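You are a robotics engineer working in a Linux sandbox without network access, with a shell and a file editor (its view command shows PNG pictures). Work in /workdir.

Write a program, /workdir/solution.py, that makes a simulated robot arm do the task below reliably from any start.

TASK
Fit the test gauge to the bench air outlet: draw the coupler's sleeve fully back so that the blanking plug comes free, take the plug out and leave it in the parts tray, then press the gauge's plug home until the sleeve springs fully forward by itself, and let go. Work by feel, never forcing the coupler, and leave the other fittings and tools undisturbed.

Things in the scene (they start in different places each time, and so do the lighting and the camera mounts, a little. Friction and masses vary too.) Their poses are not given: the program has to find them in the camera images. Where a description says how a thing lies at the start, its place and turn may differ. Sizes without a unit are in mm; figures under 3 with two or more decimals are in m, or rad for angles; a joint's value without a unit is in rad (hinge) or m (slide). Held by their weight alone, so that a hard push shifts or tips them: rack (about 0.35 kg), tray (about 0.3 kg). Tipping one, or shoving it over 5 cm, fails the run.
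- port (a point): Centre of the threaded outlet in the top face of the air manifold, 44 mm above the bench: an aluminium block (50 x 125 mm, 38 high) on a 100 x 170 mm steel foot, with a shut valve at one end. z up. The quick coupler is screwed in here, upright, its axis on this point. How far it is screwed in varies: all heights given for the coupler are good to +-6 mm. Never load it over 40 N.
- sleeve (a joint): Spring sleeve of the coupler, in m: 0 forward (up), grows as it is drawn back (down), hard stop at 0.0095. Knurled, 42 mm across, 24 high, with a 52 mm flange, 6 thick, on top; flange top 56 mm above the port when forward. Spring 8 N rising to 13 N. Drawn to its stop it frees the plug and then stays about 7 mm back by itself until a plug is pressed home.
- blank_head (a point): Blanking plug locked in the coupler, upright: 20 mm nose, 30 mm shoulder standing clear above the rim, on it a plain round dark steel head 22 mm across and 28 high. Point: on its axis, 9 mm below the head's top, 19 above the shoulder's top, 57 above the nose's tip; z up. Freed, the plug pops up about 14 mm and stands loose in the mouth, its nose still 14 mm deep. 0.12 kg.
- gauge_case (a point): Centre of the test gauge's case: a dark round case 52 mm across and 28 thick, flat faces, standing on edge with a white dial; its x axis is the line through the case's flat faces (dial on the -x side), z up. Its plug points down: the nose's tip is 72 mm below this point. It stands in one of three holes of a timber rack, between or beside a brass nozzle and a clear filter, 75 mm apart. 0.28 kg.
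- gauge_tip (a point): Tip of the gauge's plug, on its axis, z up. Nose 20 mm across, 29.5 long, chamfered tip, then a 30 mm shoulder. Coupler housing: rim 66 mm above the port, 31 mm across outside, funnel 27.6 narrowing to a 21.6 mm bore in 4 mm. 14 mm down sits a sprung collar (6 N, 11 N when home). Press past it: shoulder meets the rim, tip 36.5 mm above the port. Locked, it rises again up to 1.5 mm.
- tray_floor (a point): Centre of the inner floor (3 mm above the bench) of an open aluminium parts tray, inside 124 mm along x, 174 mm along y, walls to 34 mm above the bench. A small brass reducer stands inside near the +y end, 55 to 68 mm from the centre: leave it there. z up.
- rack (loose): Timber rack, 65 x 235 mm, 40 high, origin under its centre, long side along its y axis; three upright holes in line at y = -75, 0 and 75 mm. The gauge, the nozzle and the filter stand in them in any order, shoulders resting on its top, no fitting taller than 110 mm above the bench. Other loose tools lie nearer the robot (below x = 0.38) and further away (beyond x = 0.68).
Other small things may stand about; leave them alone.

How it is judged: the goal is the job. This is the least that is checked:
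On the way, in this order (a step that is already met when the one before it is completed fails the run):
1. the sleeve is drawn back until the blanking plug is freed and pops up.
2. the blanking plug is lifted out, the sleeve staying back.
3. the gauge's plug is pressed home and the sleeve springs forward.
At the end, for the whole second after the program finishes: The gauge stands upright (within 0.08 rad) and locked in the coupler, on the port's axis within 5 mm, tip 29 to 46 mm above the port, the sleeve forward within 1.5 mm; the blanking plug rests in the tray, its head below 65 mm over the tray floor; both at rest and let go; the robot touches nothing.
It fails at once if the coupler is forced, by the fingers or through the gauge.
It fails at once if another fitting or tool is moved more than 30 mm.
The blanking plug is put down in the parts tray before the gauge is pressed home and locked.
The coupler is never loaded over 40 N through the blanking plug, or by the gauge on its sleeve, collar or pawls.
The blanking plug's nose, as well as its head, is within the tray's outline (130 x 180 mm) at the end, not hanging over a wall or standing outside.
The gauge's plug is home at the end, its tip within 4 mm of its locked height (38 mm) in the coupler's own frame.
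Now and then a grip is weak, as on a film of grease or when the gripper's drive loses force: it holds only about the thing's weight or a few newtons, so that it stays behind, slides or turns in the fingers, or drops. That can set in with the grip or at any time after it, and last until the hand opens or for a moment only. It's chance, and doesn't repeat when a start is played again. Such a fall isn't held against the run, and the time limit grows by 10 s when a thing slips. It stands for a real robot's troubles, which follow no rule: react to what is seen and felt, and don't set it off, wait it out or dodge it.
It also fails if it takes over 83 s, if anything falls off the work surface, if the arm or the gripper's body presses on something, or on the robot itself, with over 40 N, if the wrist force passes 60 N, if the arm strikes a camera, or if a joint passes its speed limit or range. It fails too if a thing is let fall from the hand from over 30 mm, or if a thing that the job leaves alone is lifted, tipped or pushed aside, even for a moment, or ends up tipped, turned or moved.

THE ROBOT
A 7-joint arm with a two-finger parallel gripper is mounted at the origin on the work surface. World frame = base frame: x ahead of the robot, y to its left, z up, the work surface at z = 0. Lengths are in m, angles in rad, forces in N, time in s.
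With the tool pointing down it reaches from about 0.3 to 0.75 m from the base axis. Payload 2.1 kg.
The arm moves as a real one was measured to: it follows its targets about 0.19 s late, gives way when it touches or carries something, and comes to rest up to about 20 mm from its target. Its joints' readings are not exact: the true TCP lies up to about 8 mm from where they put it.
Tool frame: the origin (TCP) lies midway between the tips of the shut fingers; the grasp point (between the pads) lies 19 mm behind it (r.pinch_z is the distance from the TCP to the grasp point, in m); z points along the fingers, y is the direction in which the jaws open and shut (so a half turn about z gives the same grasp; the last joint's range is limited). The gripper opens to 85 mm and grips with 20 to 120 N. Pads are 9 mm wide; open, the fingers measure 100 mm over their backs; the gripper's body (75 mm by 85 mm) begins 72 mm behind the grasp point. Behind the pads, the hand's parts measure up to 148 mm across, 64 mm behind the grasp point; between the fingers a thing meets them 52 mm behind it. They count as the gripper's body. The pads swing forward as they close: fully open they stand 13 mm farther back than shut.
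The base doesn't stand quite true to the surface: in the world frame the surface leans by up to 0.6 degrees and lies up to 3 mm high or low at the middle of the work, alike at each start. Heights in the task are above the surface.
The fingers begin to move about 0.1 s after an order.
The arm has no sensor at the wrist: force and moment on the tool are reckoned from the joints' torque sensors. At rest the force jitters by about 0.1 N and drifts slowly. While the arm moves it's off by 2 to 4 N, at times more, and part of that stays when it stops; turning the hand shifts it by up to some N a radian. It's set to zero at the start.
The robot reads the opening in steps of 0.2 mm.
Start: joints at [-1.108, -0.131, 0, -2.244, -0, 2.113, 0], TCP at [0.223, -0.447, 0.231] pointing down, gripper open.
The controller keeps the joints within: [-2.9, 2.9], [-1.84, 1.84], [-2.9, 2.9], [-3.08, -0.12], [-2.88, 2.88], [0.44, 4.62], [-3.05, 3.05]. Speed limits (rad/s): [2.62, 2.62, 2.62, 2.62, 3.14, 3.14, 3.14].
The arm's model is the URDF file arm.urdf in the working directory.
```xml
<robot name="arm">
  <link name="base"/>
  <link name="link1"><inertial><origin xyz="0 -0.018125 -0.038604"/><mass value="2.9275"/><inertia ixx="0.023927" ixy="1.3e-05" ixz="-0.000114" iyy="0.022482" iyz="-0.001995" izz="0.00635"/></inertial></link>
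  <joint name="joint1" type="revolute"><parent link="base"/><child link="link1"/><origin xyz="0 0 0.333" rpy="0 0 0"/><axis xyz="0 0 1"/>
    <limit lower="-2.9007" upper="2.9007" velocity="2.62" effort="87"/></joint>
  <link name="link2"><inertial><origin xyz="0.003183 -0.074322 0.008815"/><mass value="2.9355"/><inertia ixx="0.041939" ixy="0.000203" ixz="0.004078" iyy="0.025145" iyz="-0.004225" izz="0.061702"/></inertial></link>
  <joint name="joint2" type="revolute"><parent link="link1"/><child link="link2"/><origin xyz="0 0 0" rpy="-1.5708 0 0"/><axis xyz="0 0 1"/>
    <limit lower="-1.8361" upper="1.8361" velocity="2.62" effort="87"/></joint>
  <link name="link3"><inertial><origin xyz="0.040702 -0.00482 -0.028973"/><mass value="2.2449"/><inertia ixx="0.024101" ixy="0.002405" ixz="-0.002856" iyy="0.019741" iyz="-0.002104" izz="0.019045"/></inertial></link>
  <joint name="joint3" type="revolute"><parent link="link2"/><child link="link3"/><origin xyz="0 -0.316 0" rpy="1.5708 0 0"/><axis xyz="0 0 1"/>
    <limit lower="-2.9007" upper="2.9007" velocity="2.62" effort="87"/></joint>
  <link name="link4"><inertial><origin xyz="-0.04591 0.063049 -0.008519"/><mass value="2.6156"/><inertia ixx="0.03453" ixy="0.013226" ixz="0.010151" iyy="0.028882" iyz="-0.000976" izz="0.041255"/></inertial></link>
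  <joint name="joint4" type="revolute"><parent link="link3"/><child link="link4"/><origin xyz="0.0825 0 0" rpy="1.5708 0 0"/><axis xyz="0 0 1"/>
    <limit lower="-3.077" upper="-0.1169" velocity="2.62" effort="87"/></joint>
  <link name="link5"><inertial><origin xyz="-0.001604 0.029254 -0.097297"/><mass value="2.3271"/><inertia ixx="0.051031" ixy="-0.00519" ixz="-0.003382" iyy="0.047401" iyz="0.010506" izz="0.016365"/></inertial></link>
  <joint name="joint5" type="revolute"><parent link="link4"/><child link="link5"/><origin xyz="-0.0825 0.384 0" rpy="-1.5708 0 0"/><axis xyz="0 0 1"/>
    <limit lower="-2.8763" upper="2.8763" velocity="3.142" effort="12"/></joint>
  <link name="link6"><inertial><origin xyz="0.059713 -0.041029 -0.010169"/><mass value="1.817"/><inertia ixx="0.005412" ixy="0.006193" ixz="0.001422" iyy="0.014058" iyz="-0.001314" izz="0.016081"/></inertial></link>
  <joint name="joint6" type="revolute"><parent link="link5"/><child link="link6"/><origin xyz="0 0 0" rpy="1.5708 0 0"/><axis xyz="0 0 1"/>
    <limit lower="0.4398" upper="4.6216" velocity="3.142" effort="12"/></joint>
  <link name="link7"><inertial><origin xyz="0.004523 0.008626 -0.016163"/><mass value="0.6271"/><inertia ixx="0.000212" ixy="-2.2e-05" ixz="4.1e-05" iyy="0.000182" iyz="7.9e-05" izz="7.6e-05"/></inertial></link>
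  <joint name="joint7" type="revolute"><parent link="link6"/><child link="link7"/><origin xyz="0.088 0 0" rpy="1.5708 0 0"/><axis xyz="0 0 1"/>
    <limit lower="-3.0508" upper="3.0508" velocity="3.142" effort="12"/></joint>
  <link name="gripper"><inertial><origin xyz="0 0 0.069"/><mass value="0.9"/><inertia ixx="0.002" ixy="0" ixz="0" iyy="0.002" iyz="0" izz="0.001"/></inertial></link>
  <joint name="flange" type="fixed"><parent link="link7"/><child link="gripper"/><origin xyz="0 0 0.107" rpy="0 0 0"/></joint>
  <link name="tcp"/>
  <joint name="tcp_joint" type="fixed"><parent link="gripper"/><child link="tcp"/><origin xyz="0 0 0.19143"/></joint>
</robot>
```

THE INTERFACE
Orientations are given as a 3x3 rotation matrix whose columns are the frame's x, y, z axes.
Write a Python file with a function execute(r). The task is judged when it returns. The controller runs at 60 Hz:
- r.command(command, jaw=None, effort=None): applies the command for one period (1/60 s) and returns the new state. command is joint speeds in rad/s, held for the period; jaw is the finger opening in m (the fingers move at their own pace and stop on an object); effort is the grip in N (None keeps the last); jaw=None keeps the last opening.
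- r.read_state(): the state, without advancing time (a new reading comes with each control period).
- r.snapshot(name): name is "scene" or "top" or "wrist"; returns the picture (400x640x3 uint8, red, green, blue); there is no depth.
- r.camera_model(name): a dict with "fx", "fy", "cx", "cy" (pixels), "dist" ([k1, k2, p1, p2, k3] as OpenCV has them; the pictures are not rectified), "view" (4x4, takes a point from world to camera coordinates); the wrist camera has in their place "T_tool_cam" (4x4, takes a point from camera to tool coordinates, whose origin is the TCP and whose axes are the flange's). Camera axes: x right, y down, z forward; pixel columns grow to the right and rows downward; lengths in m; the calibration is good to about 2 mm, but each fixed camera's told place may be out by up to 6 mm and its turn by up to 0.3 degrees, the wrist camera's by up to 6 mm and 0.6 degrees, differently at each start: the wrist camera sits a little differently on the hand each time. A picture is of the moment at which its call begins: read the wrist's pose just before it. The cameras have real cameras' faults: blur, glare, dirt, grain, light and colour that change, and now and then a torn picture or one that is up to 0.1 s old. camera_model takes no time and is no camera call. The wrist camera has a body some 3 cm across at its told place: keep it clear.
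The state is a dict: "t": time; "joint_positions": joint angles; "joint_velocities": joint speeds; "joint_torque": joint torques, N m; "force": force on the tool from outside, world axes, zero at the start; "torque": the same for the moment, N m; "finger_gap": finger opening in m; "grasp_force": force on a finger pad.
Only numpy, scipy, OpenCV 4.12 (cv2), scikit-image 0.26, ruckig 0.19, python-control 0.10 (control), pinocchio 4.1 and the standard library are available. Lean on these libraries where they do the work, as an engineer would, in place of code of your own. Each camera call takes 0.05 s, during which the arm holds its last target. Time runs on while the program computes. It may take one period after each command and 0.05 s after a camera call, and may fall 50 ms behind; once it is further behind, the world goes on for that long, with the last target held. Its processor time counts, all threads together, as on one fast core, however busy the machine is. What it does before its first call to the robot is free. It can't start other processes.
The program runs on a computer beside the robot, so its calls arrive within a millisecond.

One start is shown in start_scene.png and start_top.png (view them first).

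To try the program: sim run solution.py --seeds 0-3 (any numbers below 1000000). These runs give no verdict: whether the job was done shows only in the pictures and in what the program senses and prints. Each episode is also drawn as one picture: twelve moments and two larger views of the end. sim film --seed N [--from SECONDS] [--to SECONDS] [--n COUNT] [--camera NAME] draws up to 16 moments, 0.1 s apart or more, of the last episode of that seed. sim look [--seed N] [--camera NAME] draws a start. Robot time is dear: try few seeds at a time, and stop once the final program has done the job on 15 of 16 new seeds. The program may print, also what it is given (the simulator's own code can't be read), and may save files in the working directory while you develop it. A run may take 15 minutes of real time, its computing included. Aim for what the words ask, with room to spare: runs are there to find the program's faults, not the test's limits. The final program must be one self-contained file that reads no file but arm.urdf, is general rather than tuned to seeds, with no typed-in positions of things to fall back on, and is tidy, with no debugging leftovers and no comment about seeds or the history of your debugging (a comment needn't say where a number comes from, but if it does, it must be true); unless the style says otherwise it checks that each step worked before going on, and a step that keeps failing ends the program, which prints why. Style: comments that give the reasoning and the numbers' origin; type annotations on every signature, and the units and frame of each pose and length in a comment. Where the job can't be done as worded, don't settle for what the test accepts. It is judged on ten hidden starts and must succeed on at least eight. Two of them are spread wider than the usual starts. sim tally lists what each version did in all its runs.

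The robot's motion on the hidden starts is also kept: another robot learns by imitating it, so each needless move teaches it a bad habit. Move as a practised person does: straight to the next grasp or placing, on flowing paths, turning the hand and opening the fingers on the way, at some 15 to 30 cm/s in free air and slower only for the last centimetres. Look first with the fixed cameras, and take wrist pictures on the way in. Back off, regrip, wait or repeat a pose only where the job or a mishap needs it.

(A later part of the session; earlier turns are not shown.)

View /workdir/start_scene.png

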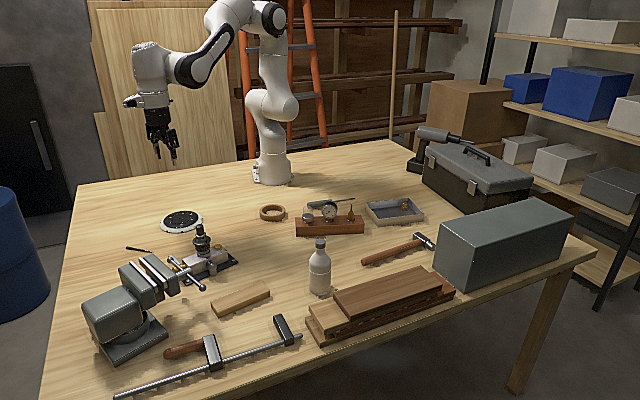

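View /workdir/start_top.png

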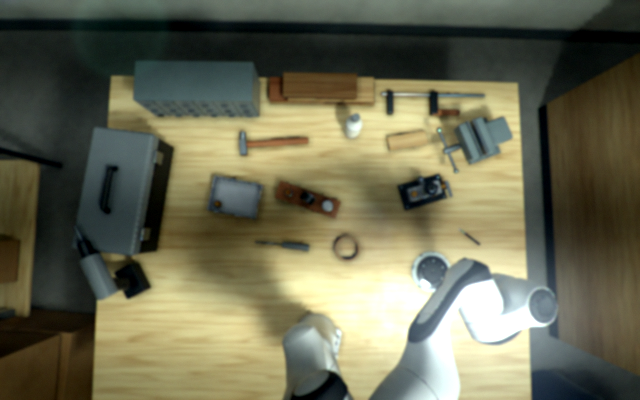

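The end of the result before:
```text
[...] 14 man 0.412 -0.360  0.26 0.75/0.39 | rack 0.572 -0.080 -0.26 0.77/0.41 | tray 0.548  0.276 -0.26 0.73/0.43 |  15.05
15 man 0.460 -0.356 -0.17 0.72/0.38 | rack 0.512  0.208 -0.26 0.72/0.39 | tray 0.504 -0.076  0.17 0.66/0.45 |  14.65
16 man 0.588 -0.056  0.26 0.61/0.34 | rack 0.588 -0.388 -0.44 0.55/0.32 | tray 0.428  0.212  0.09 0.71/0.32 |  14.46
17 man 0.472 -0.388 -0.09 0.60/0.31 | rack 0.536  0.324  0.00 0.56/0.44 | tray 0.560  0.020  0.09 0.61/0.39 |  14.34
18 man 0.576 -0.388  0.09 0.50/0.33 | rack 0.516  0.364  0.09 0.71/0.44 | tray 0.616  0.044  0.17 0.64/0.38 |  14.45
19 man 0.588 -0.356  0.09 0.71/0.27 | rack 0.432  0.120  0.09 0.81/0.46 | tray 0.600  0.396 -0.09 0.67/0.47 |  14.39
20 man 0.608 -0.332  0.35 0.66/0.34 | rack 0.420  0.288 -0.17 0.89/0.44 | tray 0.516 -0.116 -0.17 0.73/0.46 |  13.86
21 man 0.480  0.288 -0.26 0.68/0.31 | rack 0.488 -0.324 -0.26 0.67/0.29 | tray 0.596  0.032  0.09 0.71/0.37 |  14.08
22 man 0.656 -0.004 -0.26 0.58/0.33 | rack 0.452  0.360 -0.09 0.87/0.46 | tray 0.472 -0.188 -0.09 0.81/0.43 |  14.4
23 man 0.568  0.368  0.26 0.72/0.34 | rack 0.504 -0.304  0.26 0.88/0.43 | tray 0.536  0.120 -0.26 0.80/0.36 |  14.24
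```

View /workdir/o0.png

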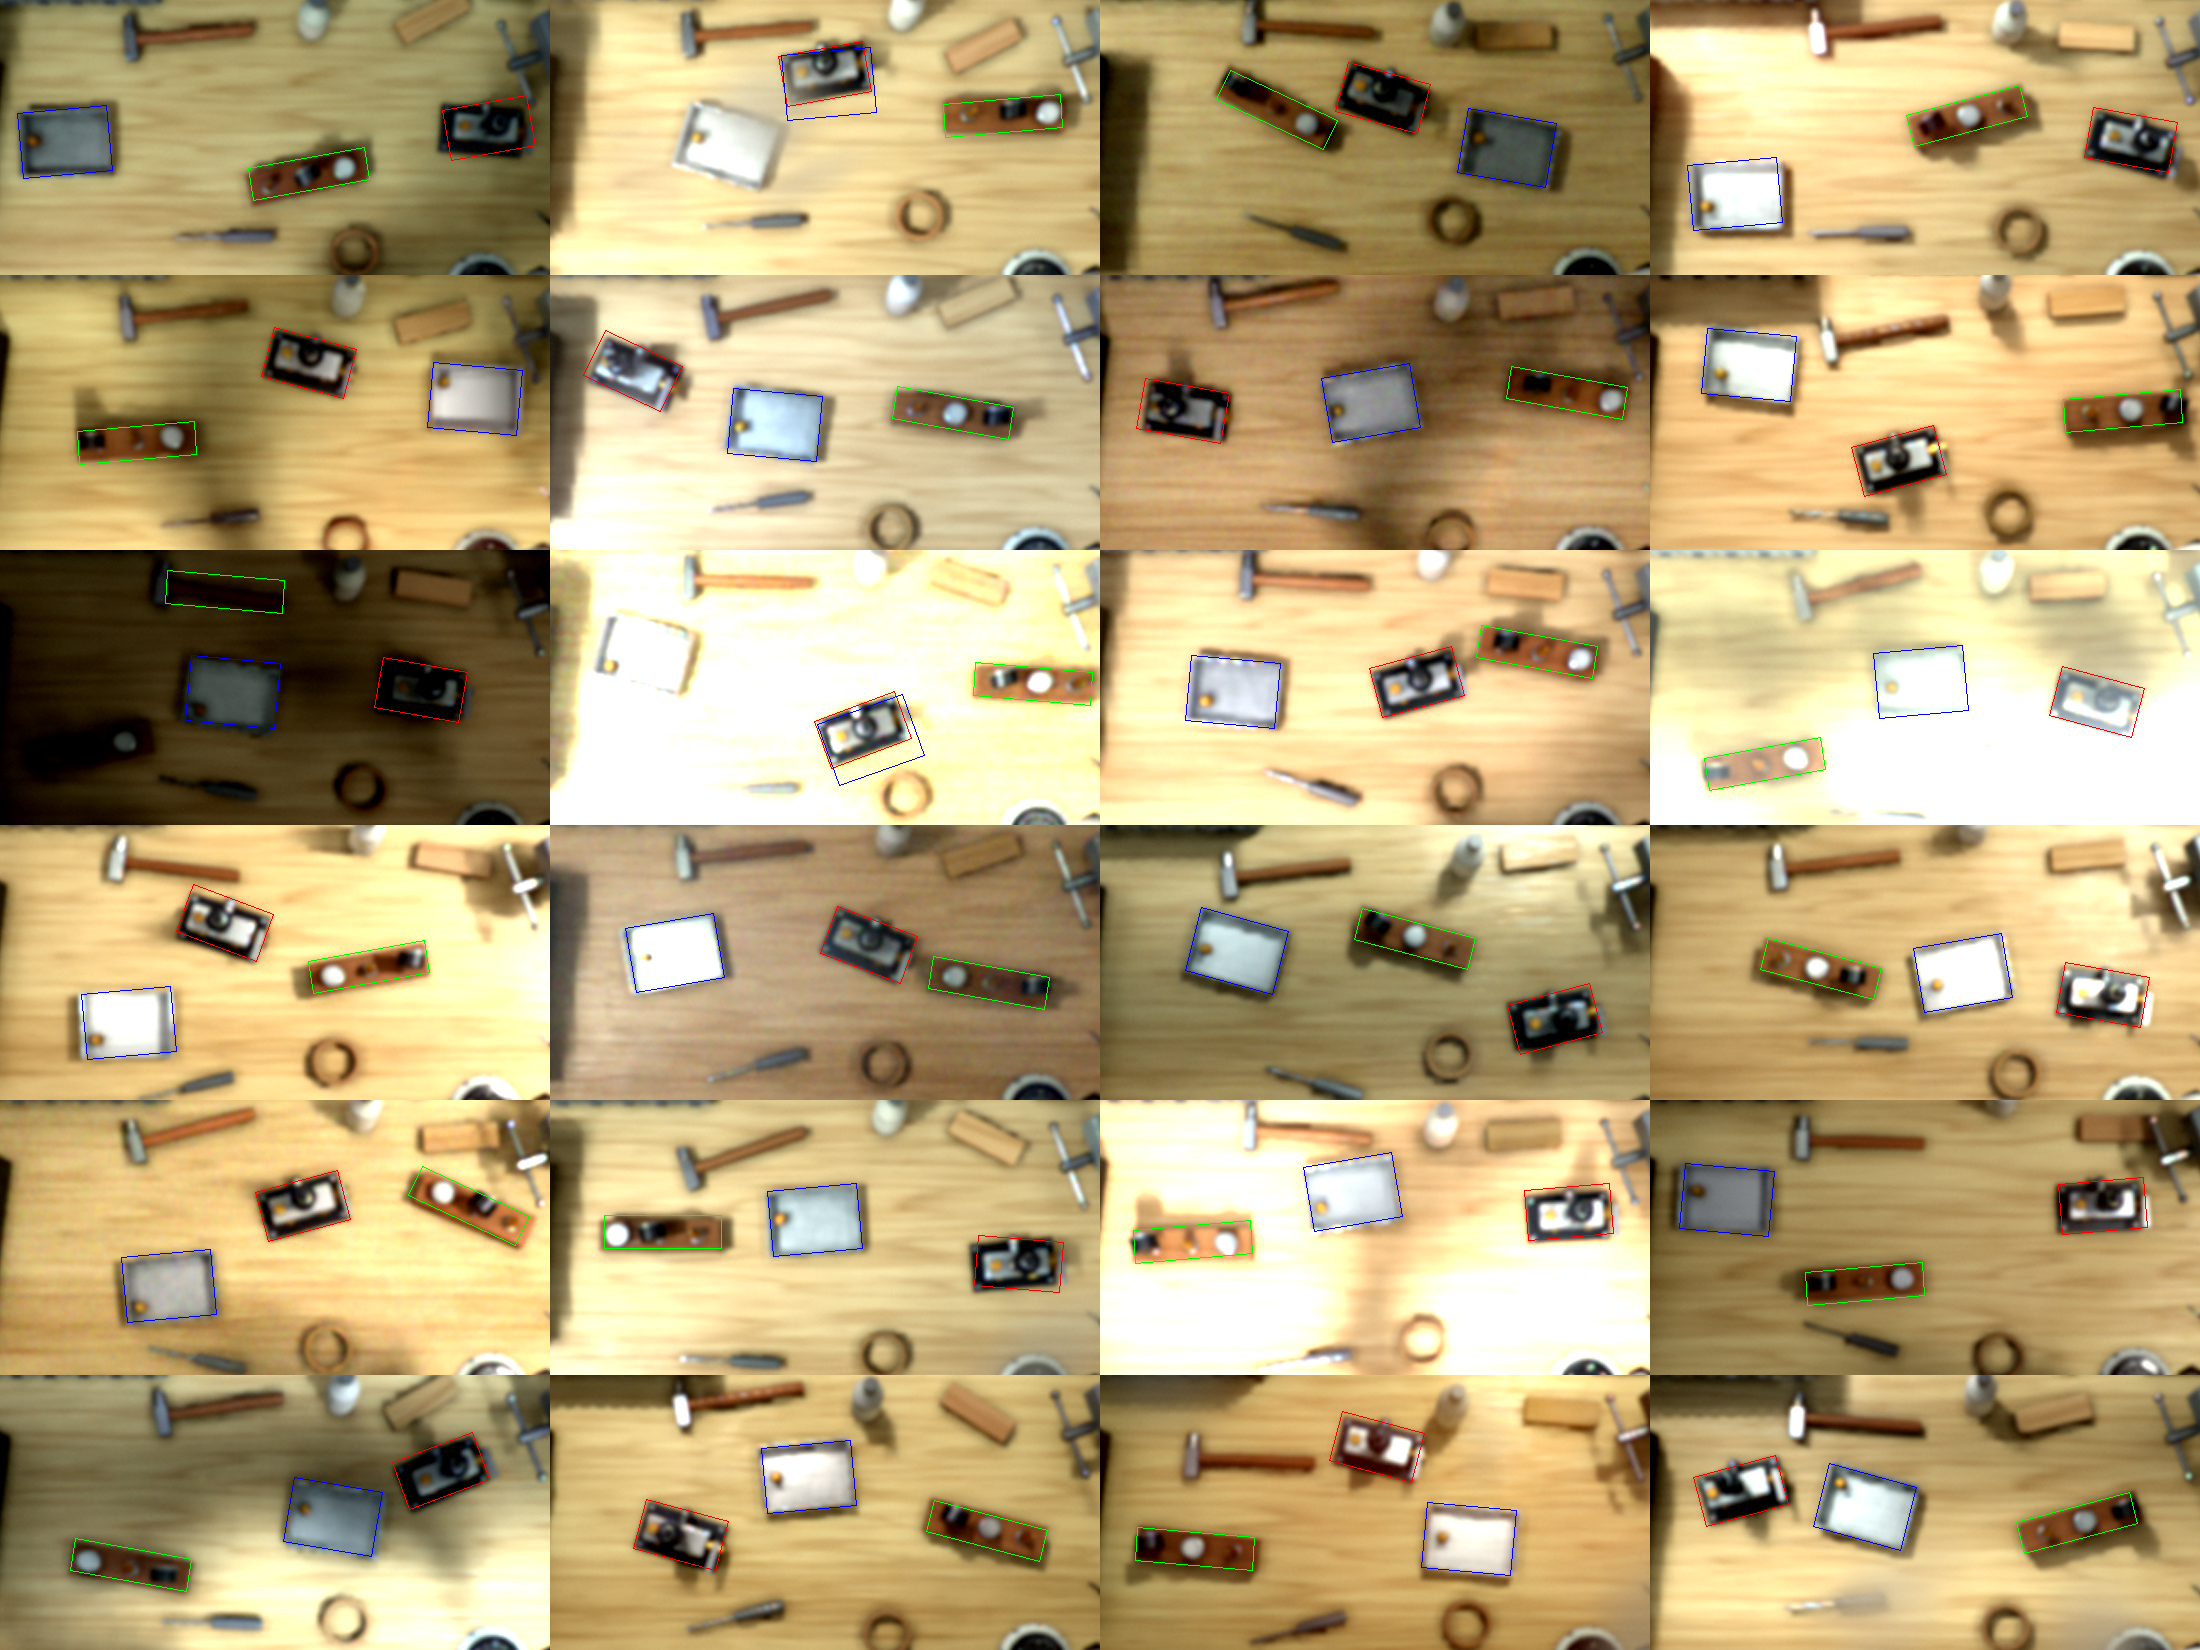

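```bash
cd /workdir; cat > dev/exp1.py <<'E'
import numpy as np, pickle, glob, pinocchio as pin
from scipy.spatial.transform import Rotation as Ro
M=pin.buildModelFromUrdf('/workdir/arm.urdf');Dd=M.createData();F=M.getFrameId('tcp')
def fk(q):
    pin.framesForwardKinematics(M,Dd,q);return Dd.oMf[F].homogeneous.copy()
def ik(q,p,R):
    q=q.copy()
    for _ in range(4):
        T=fk(q);J=pin.computeFrameJacobian(M,Dd,q,F,pin.LOCAL_WORLD_ALIGNED)
        e=np.r_[p-T[:3,3],pin.log3(R@T[:3,:3].T)]
        idx=[0,1,3,4,5,6]; q[idx]+=np.linalg.solve(J[:,idx],e)
    return q
def down(a): return np.array([[np.cos(a),np.sin(a),0],[np.sin(a),-np.cos(a),0],[0,0,-1]])
POS={2:((.604,-.016),(.612,.264)),3:((.52,-.412),(.549,-.012))}
def execute(r):
    G=[pickle.load(open(f,'rb')) for f in sorted(glob.glob('/workdir/data/g_*'))[:4]]
    seed=[i for i,g in enumerate(G) if np.allclose(g['top_m']['view'],r.camera_model('top')['view'])][0]
    man,ga=POS[seed]
    s=r.read_state(); S={'qt':s['joint_positions'].copy()}; T=fk(S['qt']); print(T)
    S['p']=T[:3,3];S['a']=np.arctan2(T[1,0],T[0,0]); log=[];pics=[]
    def step(q,jaw=None):
        s=r.command((q-S['qt'])*60,jaw);S['qt']=q;log.append(dict(s,qt=q))
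    def mv(p,a,dur,jaw=None,hold=0.7):
        p0,a0=S['p'],S['a'];p=np.array(p);n=int(dur*60)
        for i in range(1,n+1):
            u=i/n;u=u**3*(10-15*u+6*u*u);step(ik(S['qt'],p0+(p-p0)*u,down(a0+(a-a0)*u)),jaw)
        S['p'],S['a']=p,a
        for i in range(int(hold*60)): step(S['qt'])
    def pic():
        s=r.read_state();pics.append((s,fk(s['joint_positions']),r.snapshot('wrist')));print(np.round((pics[-1][1][:3,3]-S['p'])*1e3,1),s['force'].round(1))
    pic();A=-np.pi/2
    mv([*man,.24],A,2.5);pic()
    mv([*man,.185],A,0.8,0.04);pic()
    mv([*man,.175],A,1.0,0.0,0.8);pic()
    mv([man[0]+.004,man[1],.175],A,0.5,0.04);pic()
    mv([*ga,.2],A,2,0.085);pic()
    mv([*ga,.135],A,1,0.06);pic()
    pickle.dump((log,pics,r.camera_model('wrist')),open(f'/workdir/data/e1_{seed}.pkl','wb'))
E
sim run dev/exp1.py --seeds 2-3
cat > dev/v1.py <<'E'
import pickle,numpy as np,cv2,matplotlib; matplotlib.use('Agg'); import matplotlib.pyplot as plt
rows=[]
for s in (2,3):
    log,pics,m=pickle.load(open(f'data/e1_{s}.pkl','rb')); rows+= [p[2] for p in pics if True][:4]+[p[2] for p in pics][5:]
cv2.imwrite('o0.png',np.vstack([np.hstack(rows[i:i+3]) for i in range(0,12,3)])[...,::-1])
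log,pics,m=pickle.load(open(f'data/e1_2.pkl','rb'))
g=lambda k:np.array([l[k] for l in log]);t=g('t')
f,a=plt.subplots(9,1,figsize=(16,18))
for j in range(7):
    a[j].plot(t,g('qt')[:,j]-g('joint_positions')[:,j]);a[j].plot(t,np.gradient(g('qt')[:,j])*60*.19);a[j].grid();a[j].set_ylim(-.04,.04)
a[7].plot(t,g('force'));a[8].plot(t,g('finger_gap'));plt.tight_layout();plt.savefig('o1.png',dpi=90)
E
python dev/v1.py
```

View /workdir/o0.png

View /workdir/o1.png

```text
seed 2: ran (13.75 s)
  peaks (forces smoothed over 0.04 s; joint_speed as a share of its limit): {'wrist_N': 0.91, 'joint_speed': 0.4}
  printed:
    [[ 4.46443729e-01 -8.94801588e-01 -4.25614234e-03  2.22434352e-01]
     [-8.94760859e-01 -4.46464017e-01  8.53740599e-03 -4.45796827e-01]
     [-9.53949884e-03 -3.24179259e-06 -9.99954498e-01  2.26845919e-01]
     [ 0.00000000e+00  0.00000000e+00  0.00000000e+00  1.00000000e+00]]
    [0. 0. 0.] [0. 0. 0.]
    [-2.3  0.  -2.5] [ 0.6 -1.9 -0.3]
    [-1.9  0.2 -1.9] [ 1.7 -0.2  2.3]
    [-2.5  0.2  1.5] [-0.4 -0.8  2. ]
    [-6.   0.2  0.5] [-1.8 -0.1  1.6]
    [-2.4 -0.9 -1.5] [-0.1 -2.6 -2. ]
    [-1.9 -0.4 -1. ] [ 1.9 -2.   1.4]
seed 3: ran (13.75 s)
  peaks (forces smoothed over 0.04 s; joint_speed as a share of its limit): {'wrist_N': 1.05, 'joint_speed': 0.24}
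  printed:
    [[ 4.46428351e-01 -8.94809293e-01 -4.24918912e-03  2.22431460e-01]
     [-8.94768466e-01 -4.46448573e-01  8.54773619e-03 -4.45795947e-01]
     [-9.54563820e-03 -1.39113489e-05 -9.99954439e-01  2.26845552e-01]
     [ 0.00000000e+00  0.00000000e+00  0.00000000e+00  1.00000000e+00]]
    [0. 0. 0.] [0. 0. 0.]
    [-2.5  1.  -1.8] [-0.2 -2.3 -2.6]
    [-1.9  0.6 -1.8] [-1.6 -1.3 -0.8]
    [-2.5  1.1  1.8] [ 1.4 -0.7 -1.6]
    [-5.2  2.6  1.1] [ 0.4 -1.8 -2.2]
    [ 2.3  0.2 -3.4] [-0.2 -0.8 -1.1]
    [-2.1  0.5 -0.9] [-0.2 -1.3 -2.8]
seed 2 drawn, picture: /workdir/pics/film_26_2.png
seed 3 drawn, picture: /workdir/pics/film_26_3.png
2 run
```

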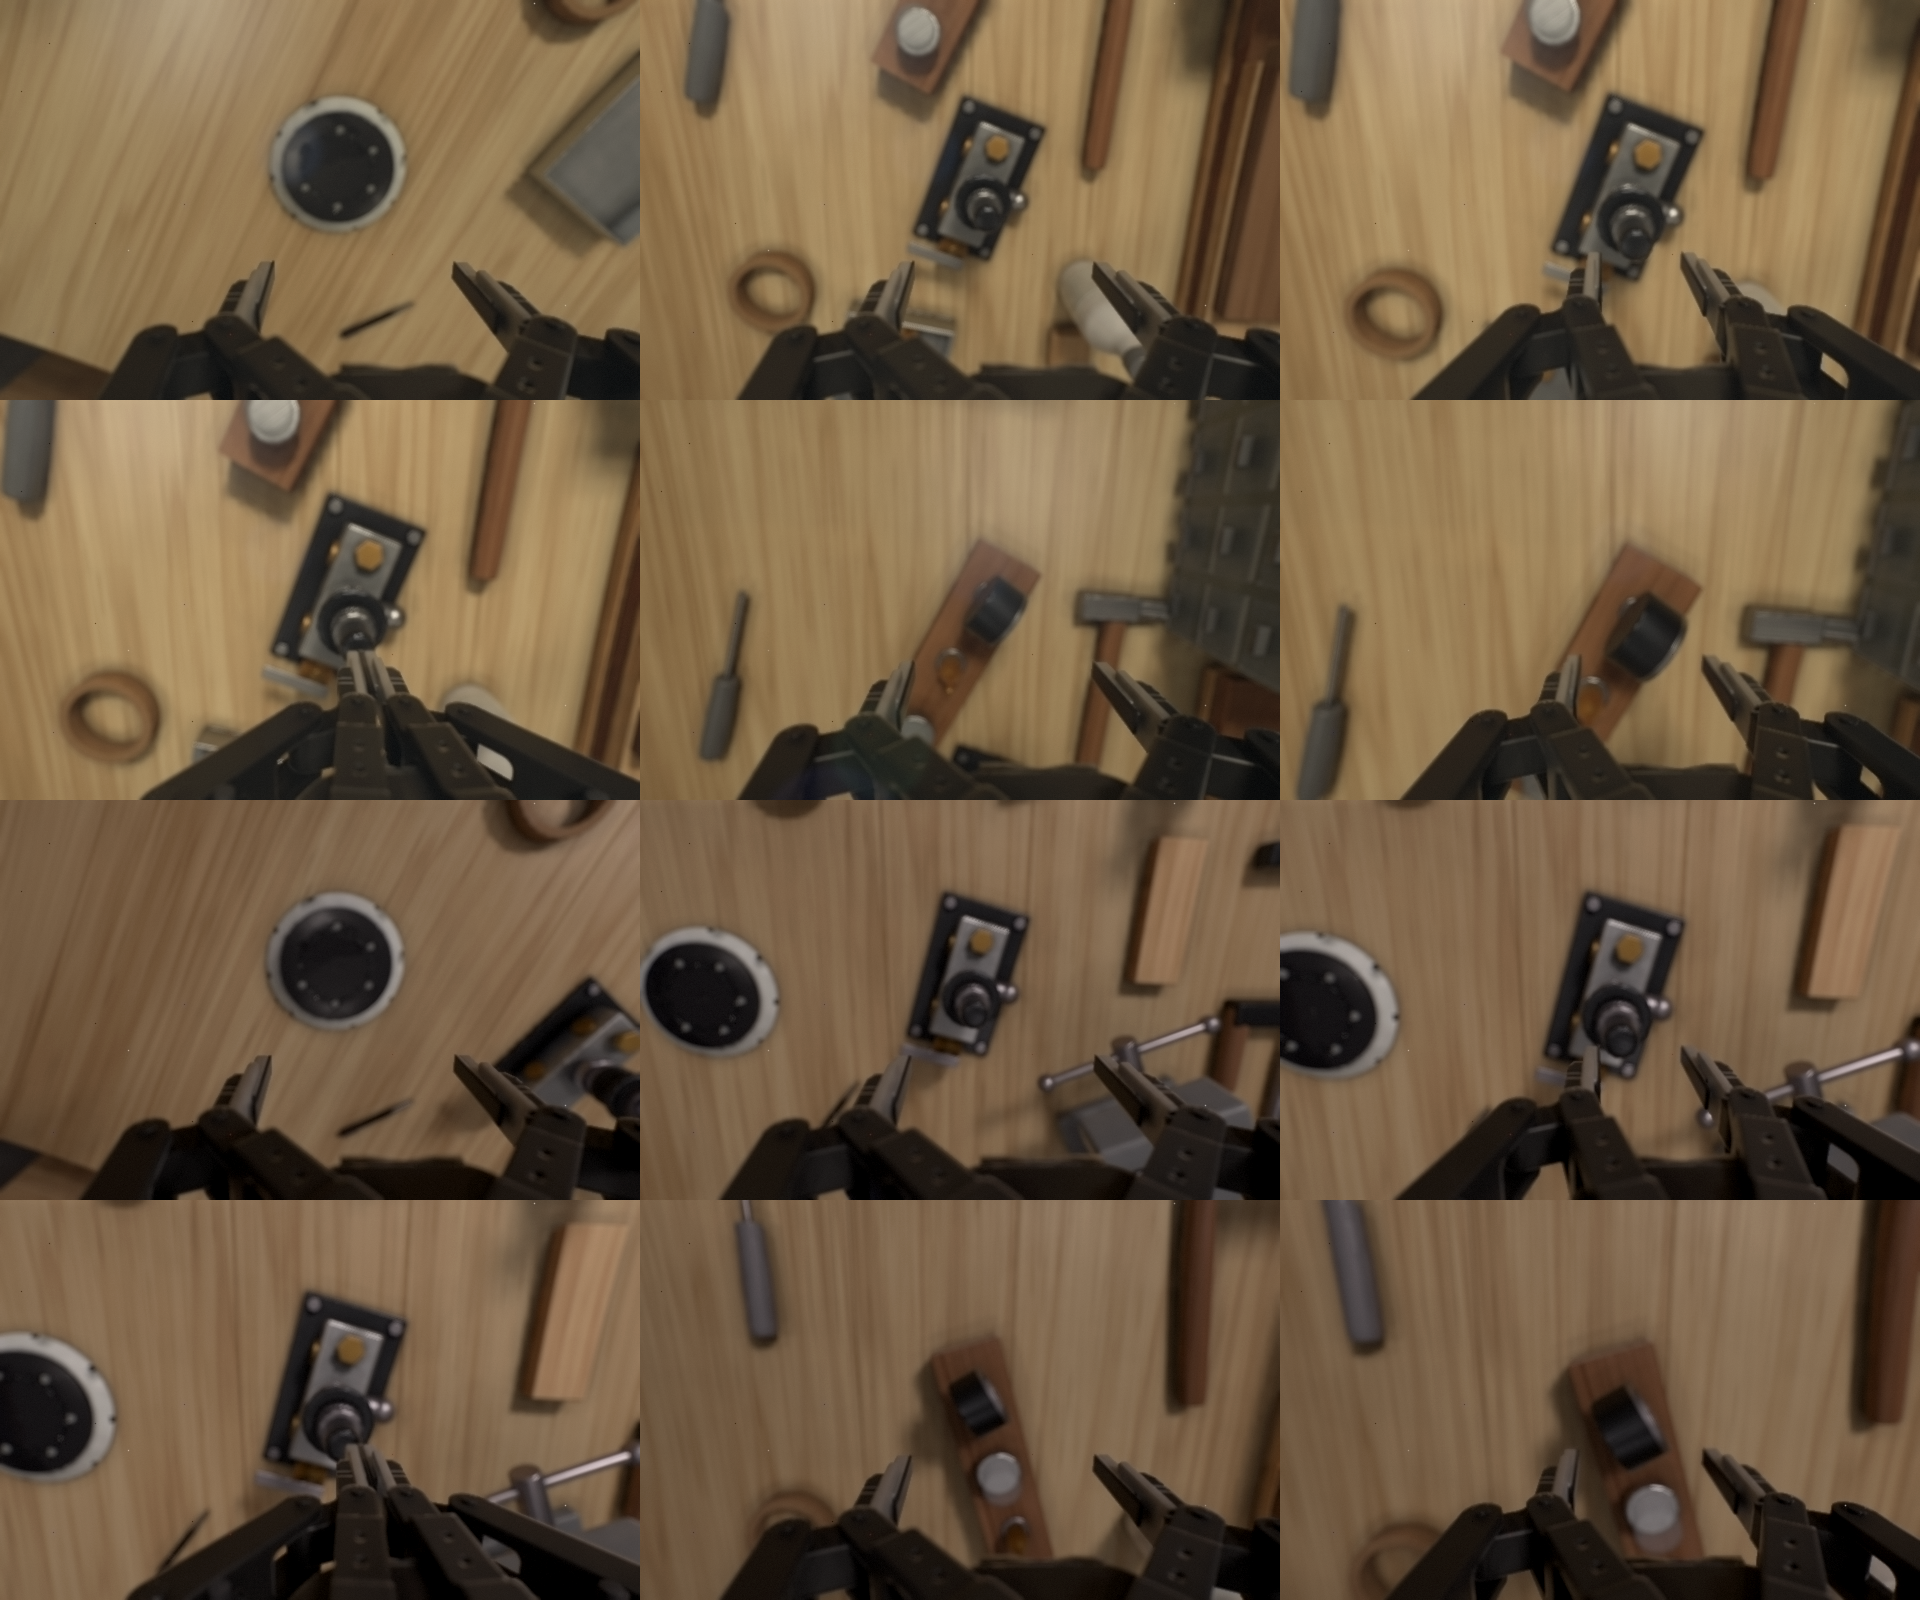

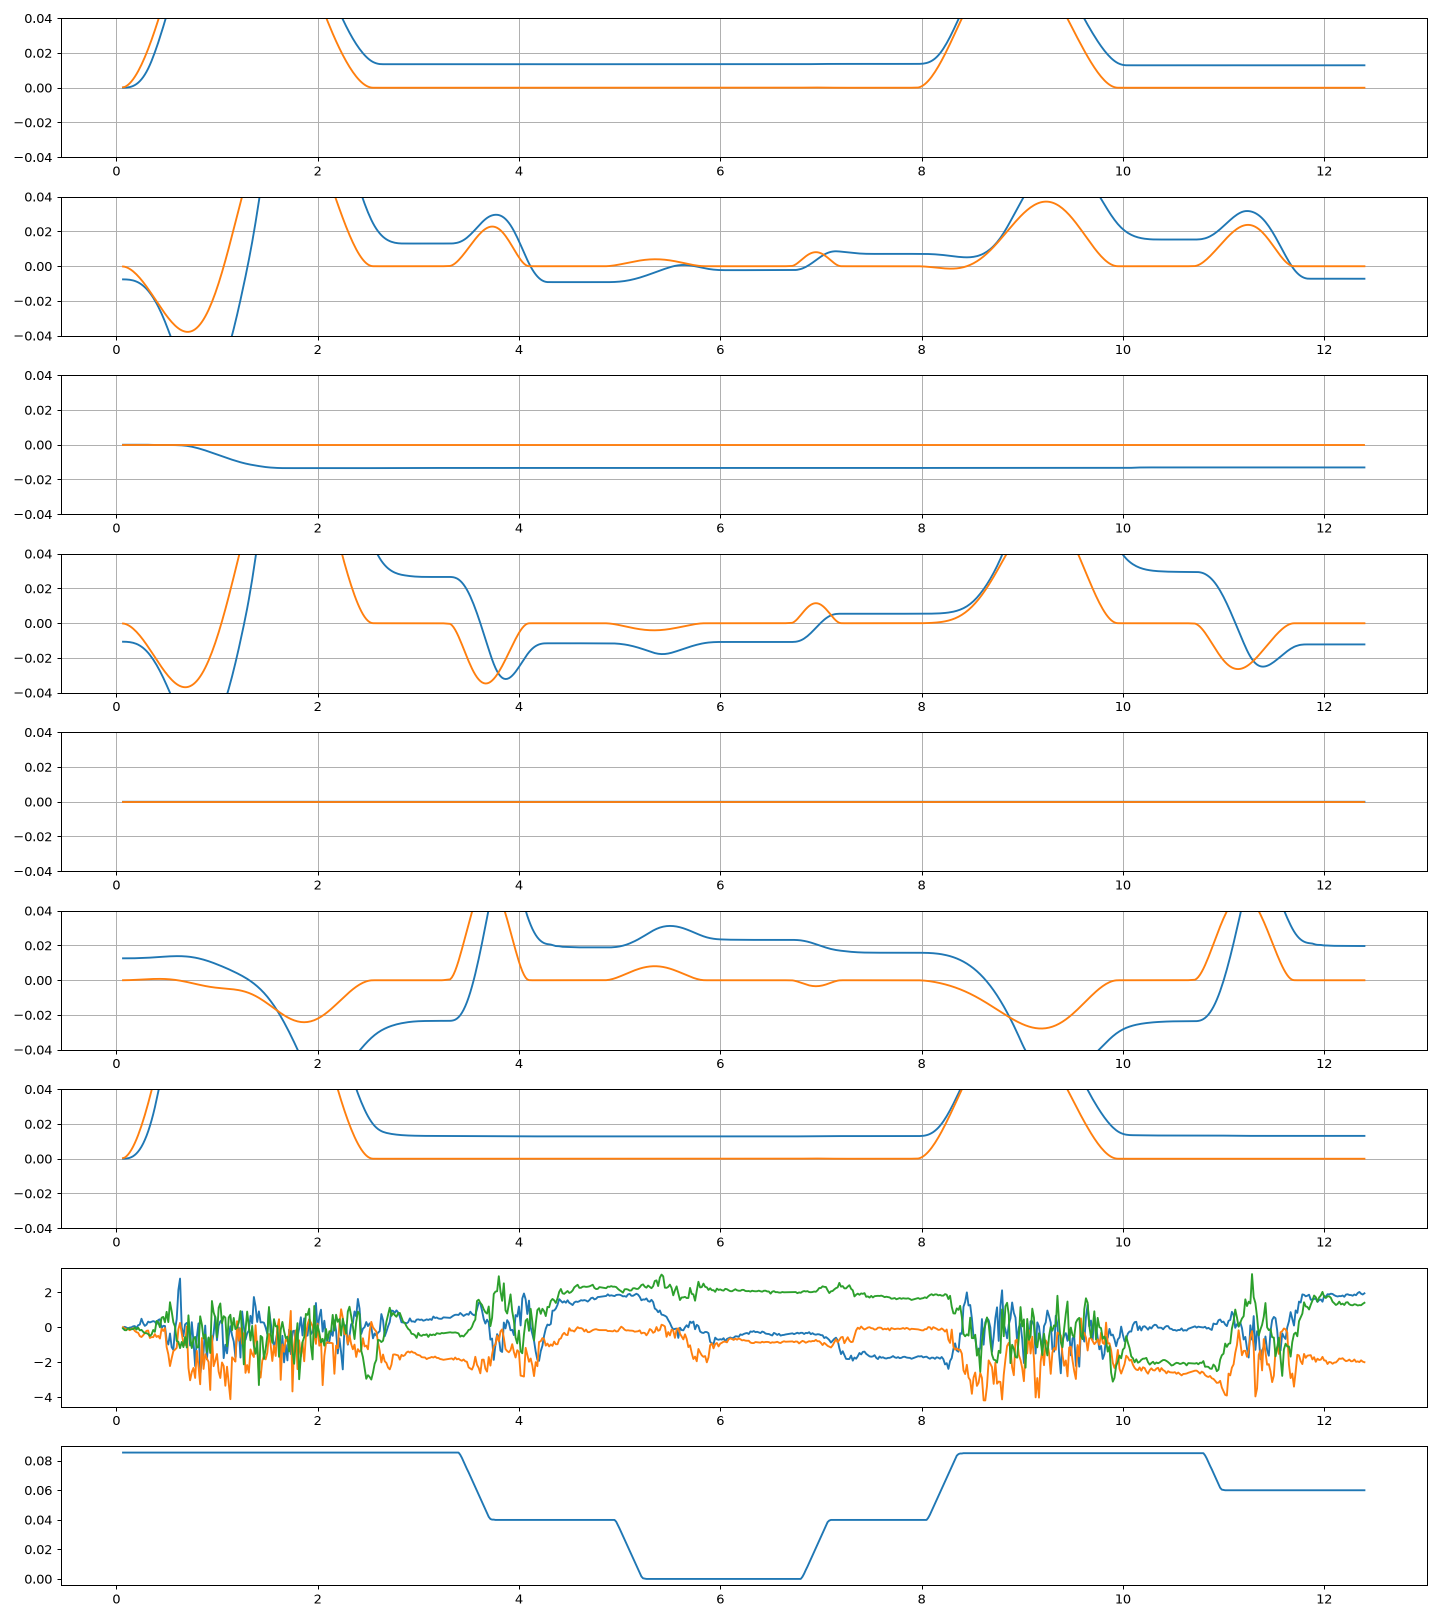

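```bash
cd /workdir; cat > dev/id.py <<'E'
import pickle,numpy as np,sys; sys.path.insert(0,'dev')
from exp1 import *
from scipy.optimize import least_squares
from scipy.signal import savgol_filter as sg
import matplotlib; matplotlib.use('Agg'); import matplotlib.pyplot as plt
np.set_printoptions(precision=3,suppress=True,linewidth=150)
L=[]
for s in (2,3):
    log=pickle.load(open(f'data/e1_{s}.pkl','rb'))[0]; g=lambda k:np.array([l[k] for l in log])
    q,qt,tau=g('joint_positions'),g('qt'),g('joint_torque'); v=sg(q,5,2,1,1/60,axis=0);a=sg(q,9,3,2,1/60,axis=0)
    qt=qt+np.array([-1.108,-.131,0,-2.244,0,2.113,0])-q[0]
    J=np.array([pin.computeFrameJacobian(M,Dd,x,F,pin.LOCAL_WORLD_ALIGNED).copy() for x in q])
    dyn=np.array([pin.rnea(M,Dd,x,y,z)-pin.computeGeneralizedGravity(M,Dd,x) for x,y,z in zip(q,v,a)])
    G=np.array([pin.computeGeneralizedGravity(M,Dd,x).copy() for x in q])
    L.append((q,qt,v,a,J,dyn,tau-G,g('joint_velocities')))
f,ax=plt.subplots(7,1,figsize=(16,18))
q,qt,v,a,J,dyn,tg,vm=L[0]
for Kx,off in ((750,0),(400,0),(400,.107),(750,.107)):
  pass
for Kx in (400,750):
  Jf=np.array([pin.computeFrameJacobian(M,Dd,x,M.getFrameId('gripper'),pin.LOCAL_WORLD_ALIGNED).copy() for x in q])
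  K=np.diag([40,30,50,25,35,25,10])+np.einsum('nij,i,nik->njk',Jf,[Kx]*3+[15]*3,Jf)
  D=np.diag([4,6,5,5,3,2,1])+np.einsum('nij,i,nik->njk',Jf,[37]*3+[2]*3,Jf)
  u=np.einsum('njk,nk->nj',K,qt-q)-np.einsum('njk,nk->nj',D,v)-dyn
  for j in range(7): ax[j].plot(u[:,j],label=str(Kx))
for j in range(7): ax[j].plot(tg[:,j]-dyn[:,j],'k',lw=.5);ax[j].plot(np.tanh(v[:,j]/.01),'r:');ax[j].grid();ax[j].set_ylim(-4,4)
plt.legend();plt.tight_layout();plt.savefig('o1.png',dpi=90)
print(np.std(q[-20:],0))
E
python dev/id.py
```

View /workdir/o1.png

```text
[0. 0. 0. 0. 0. 0. 0.]
```

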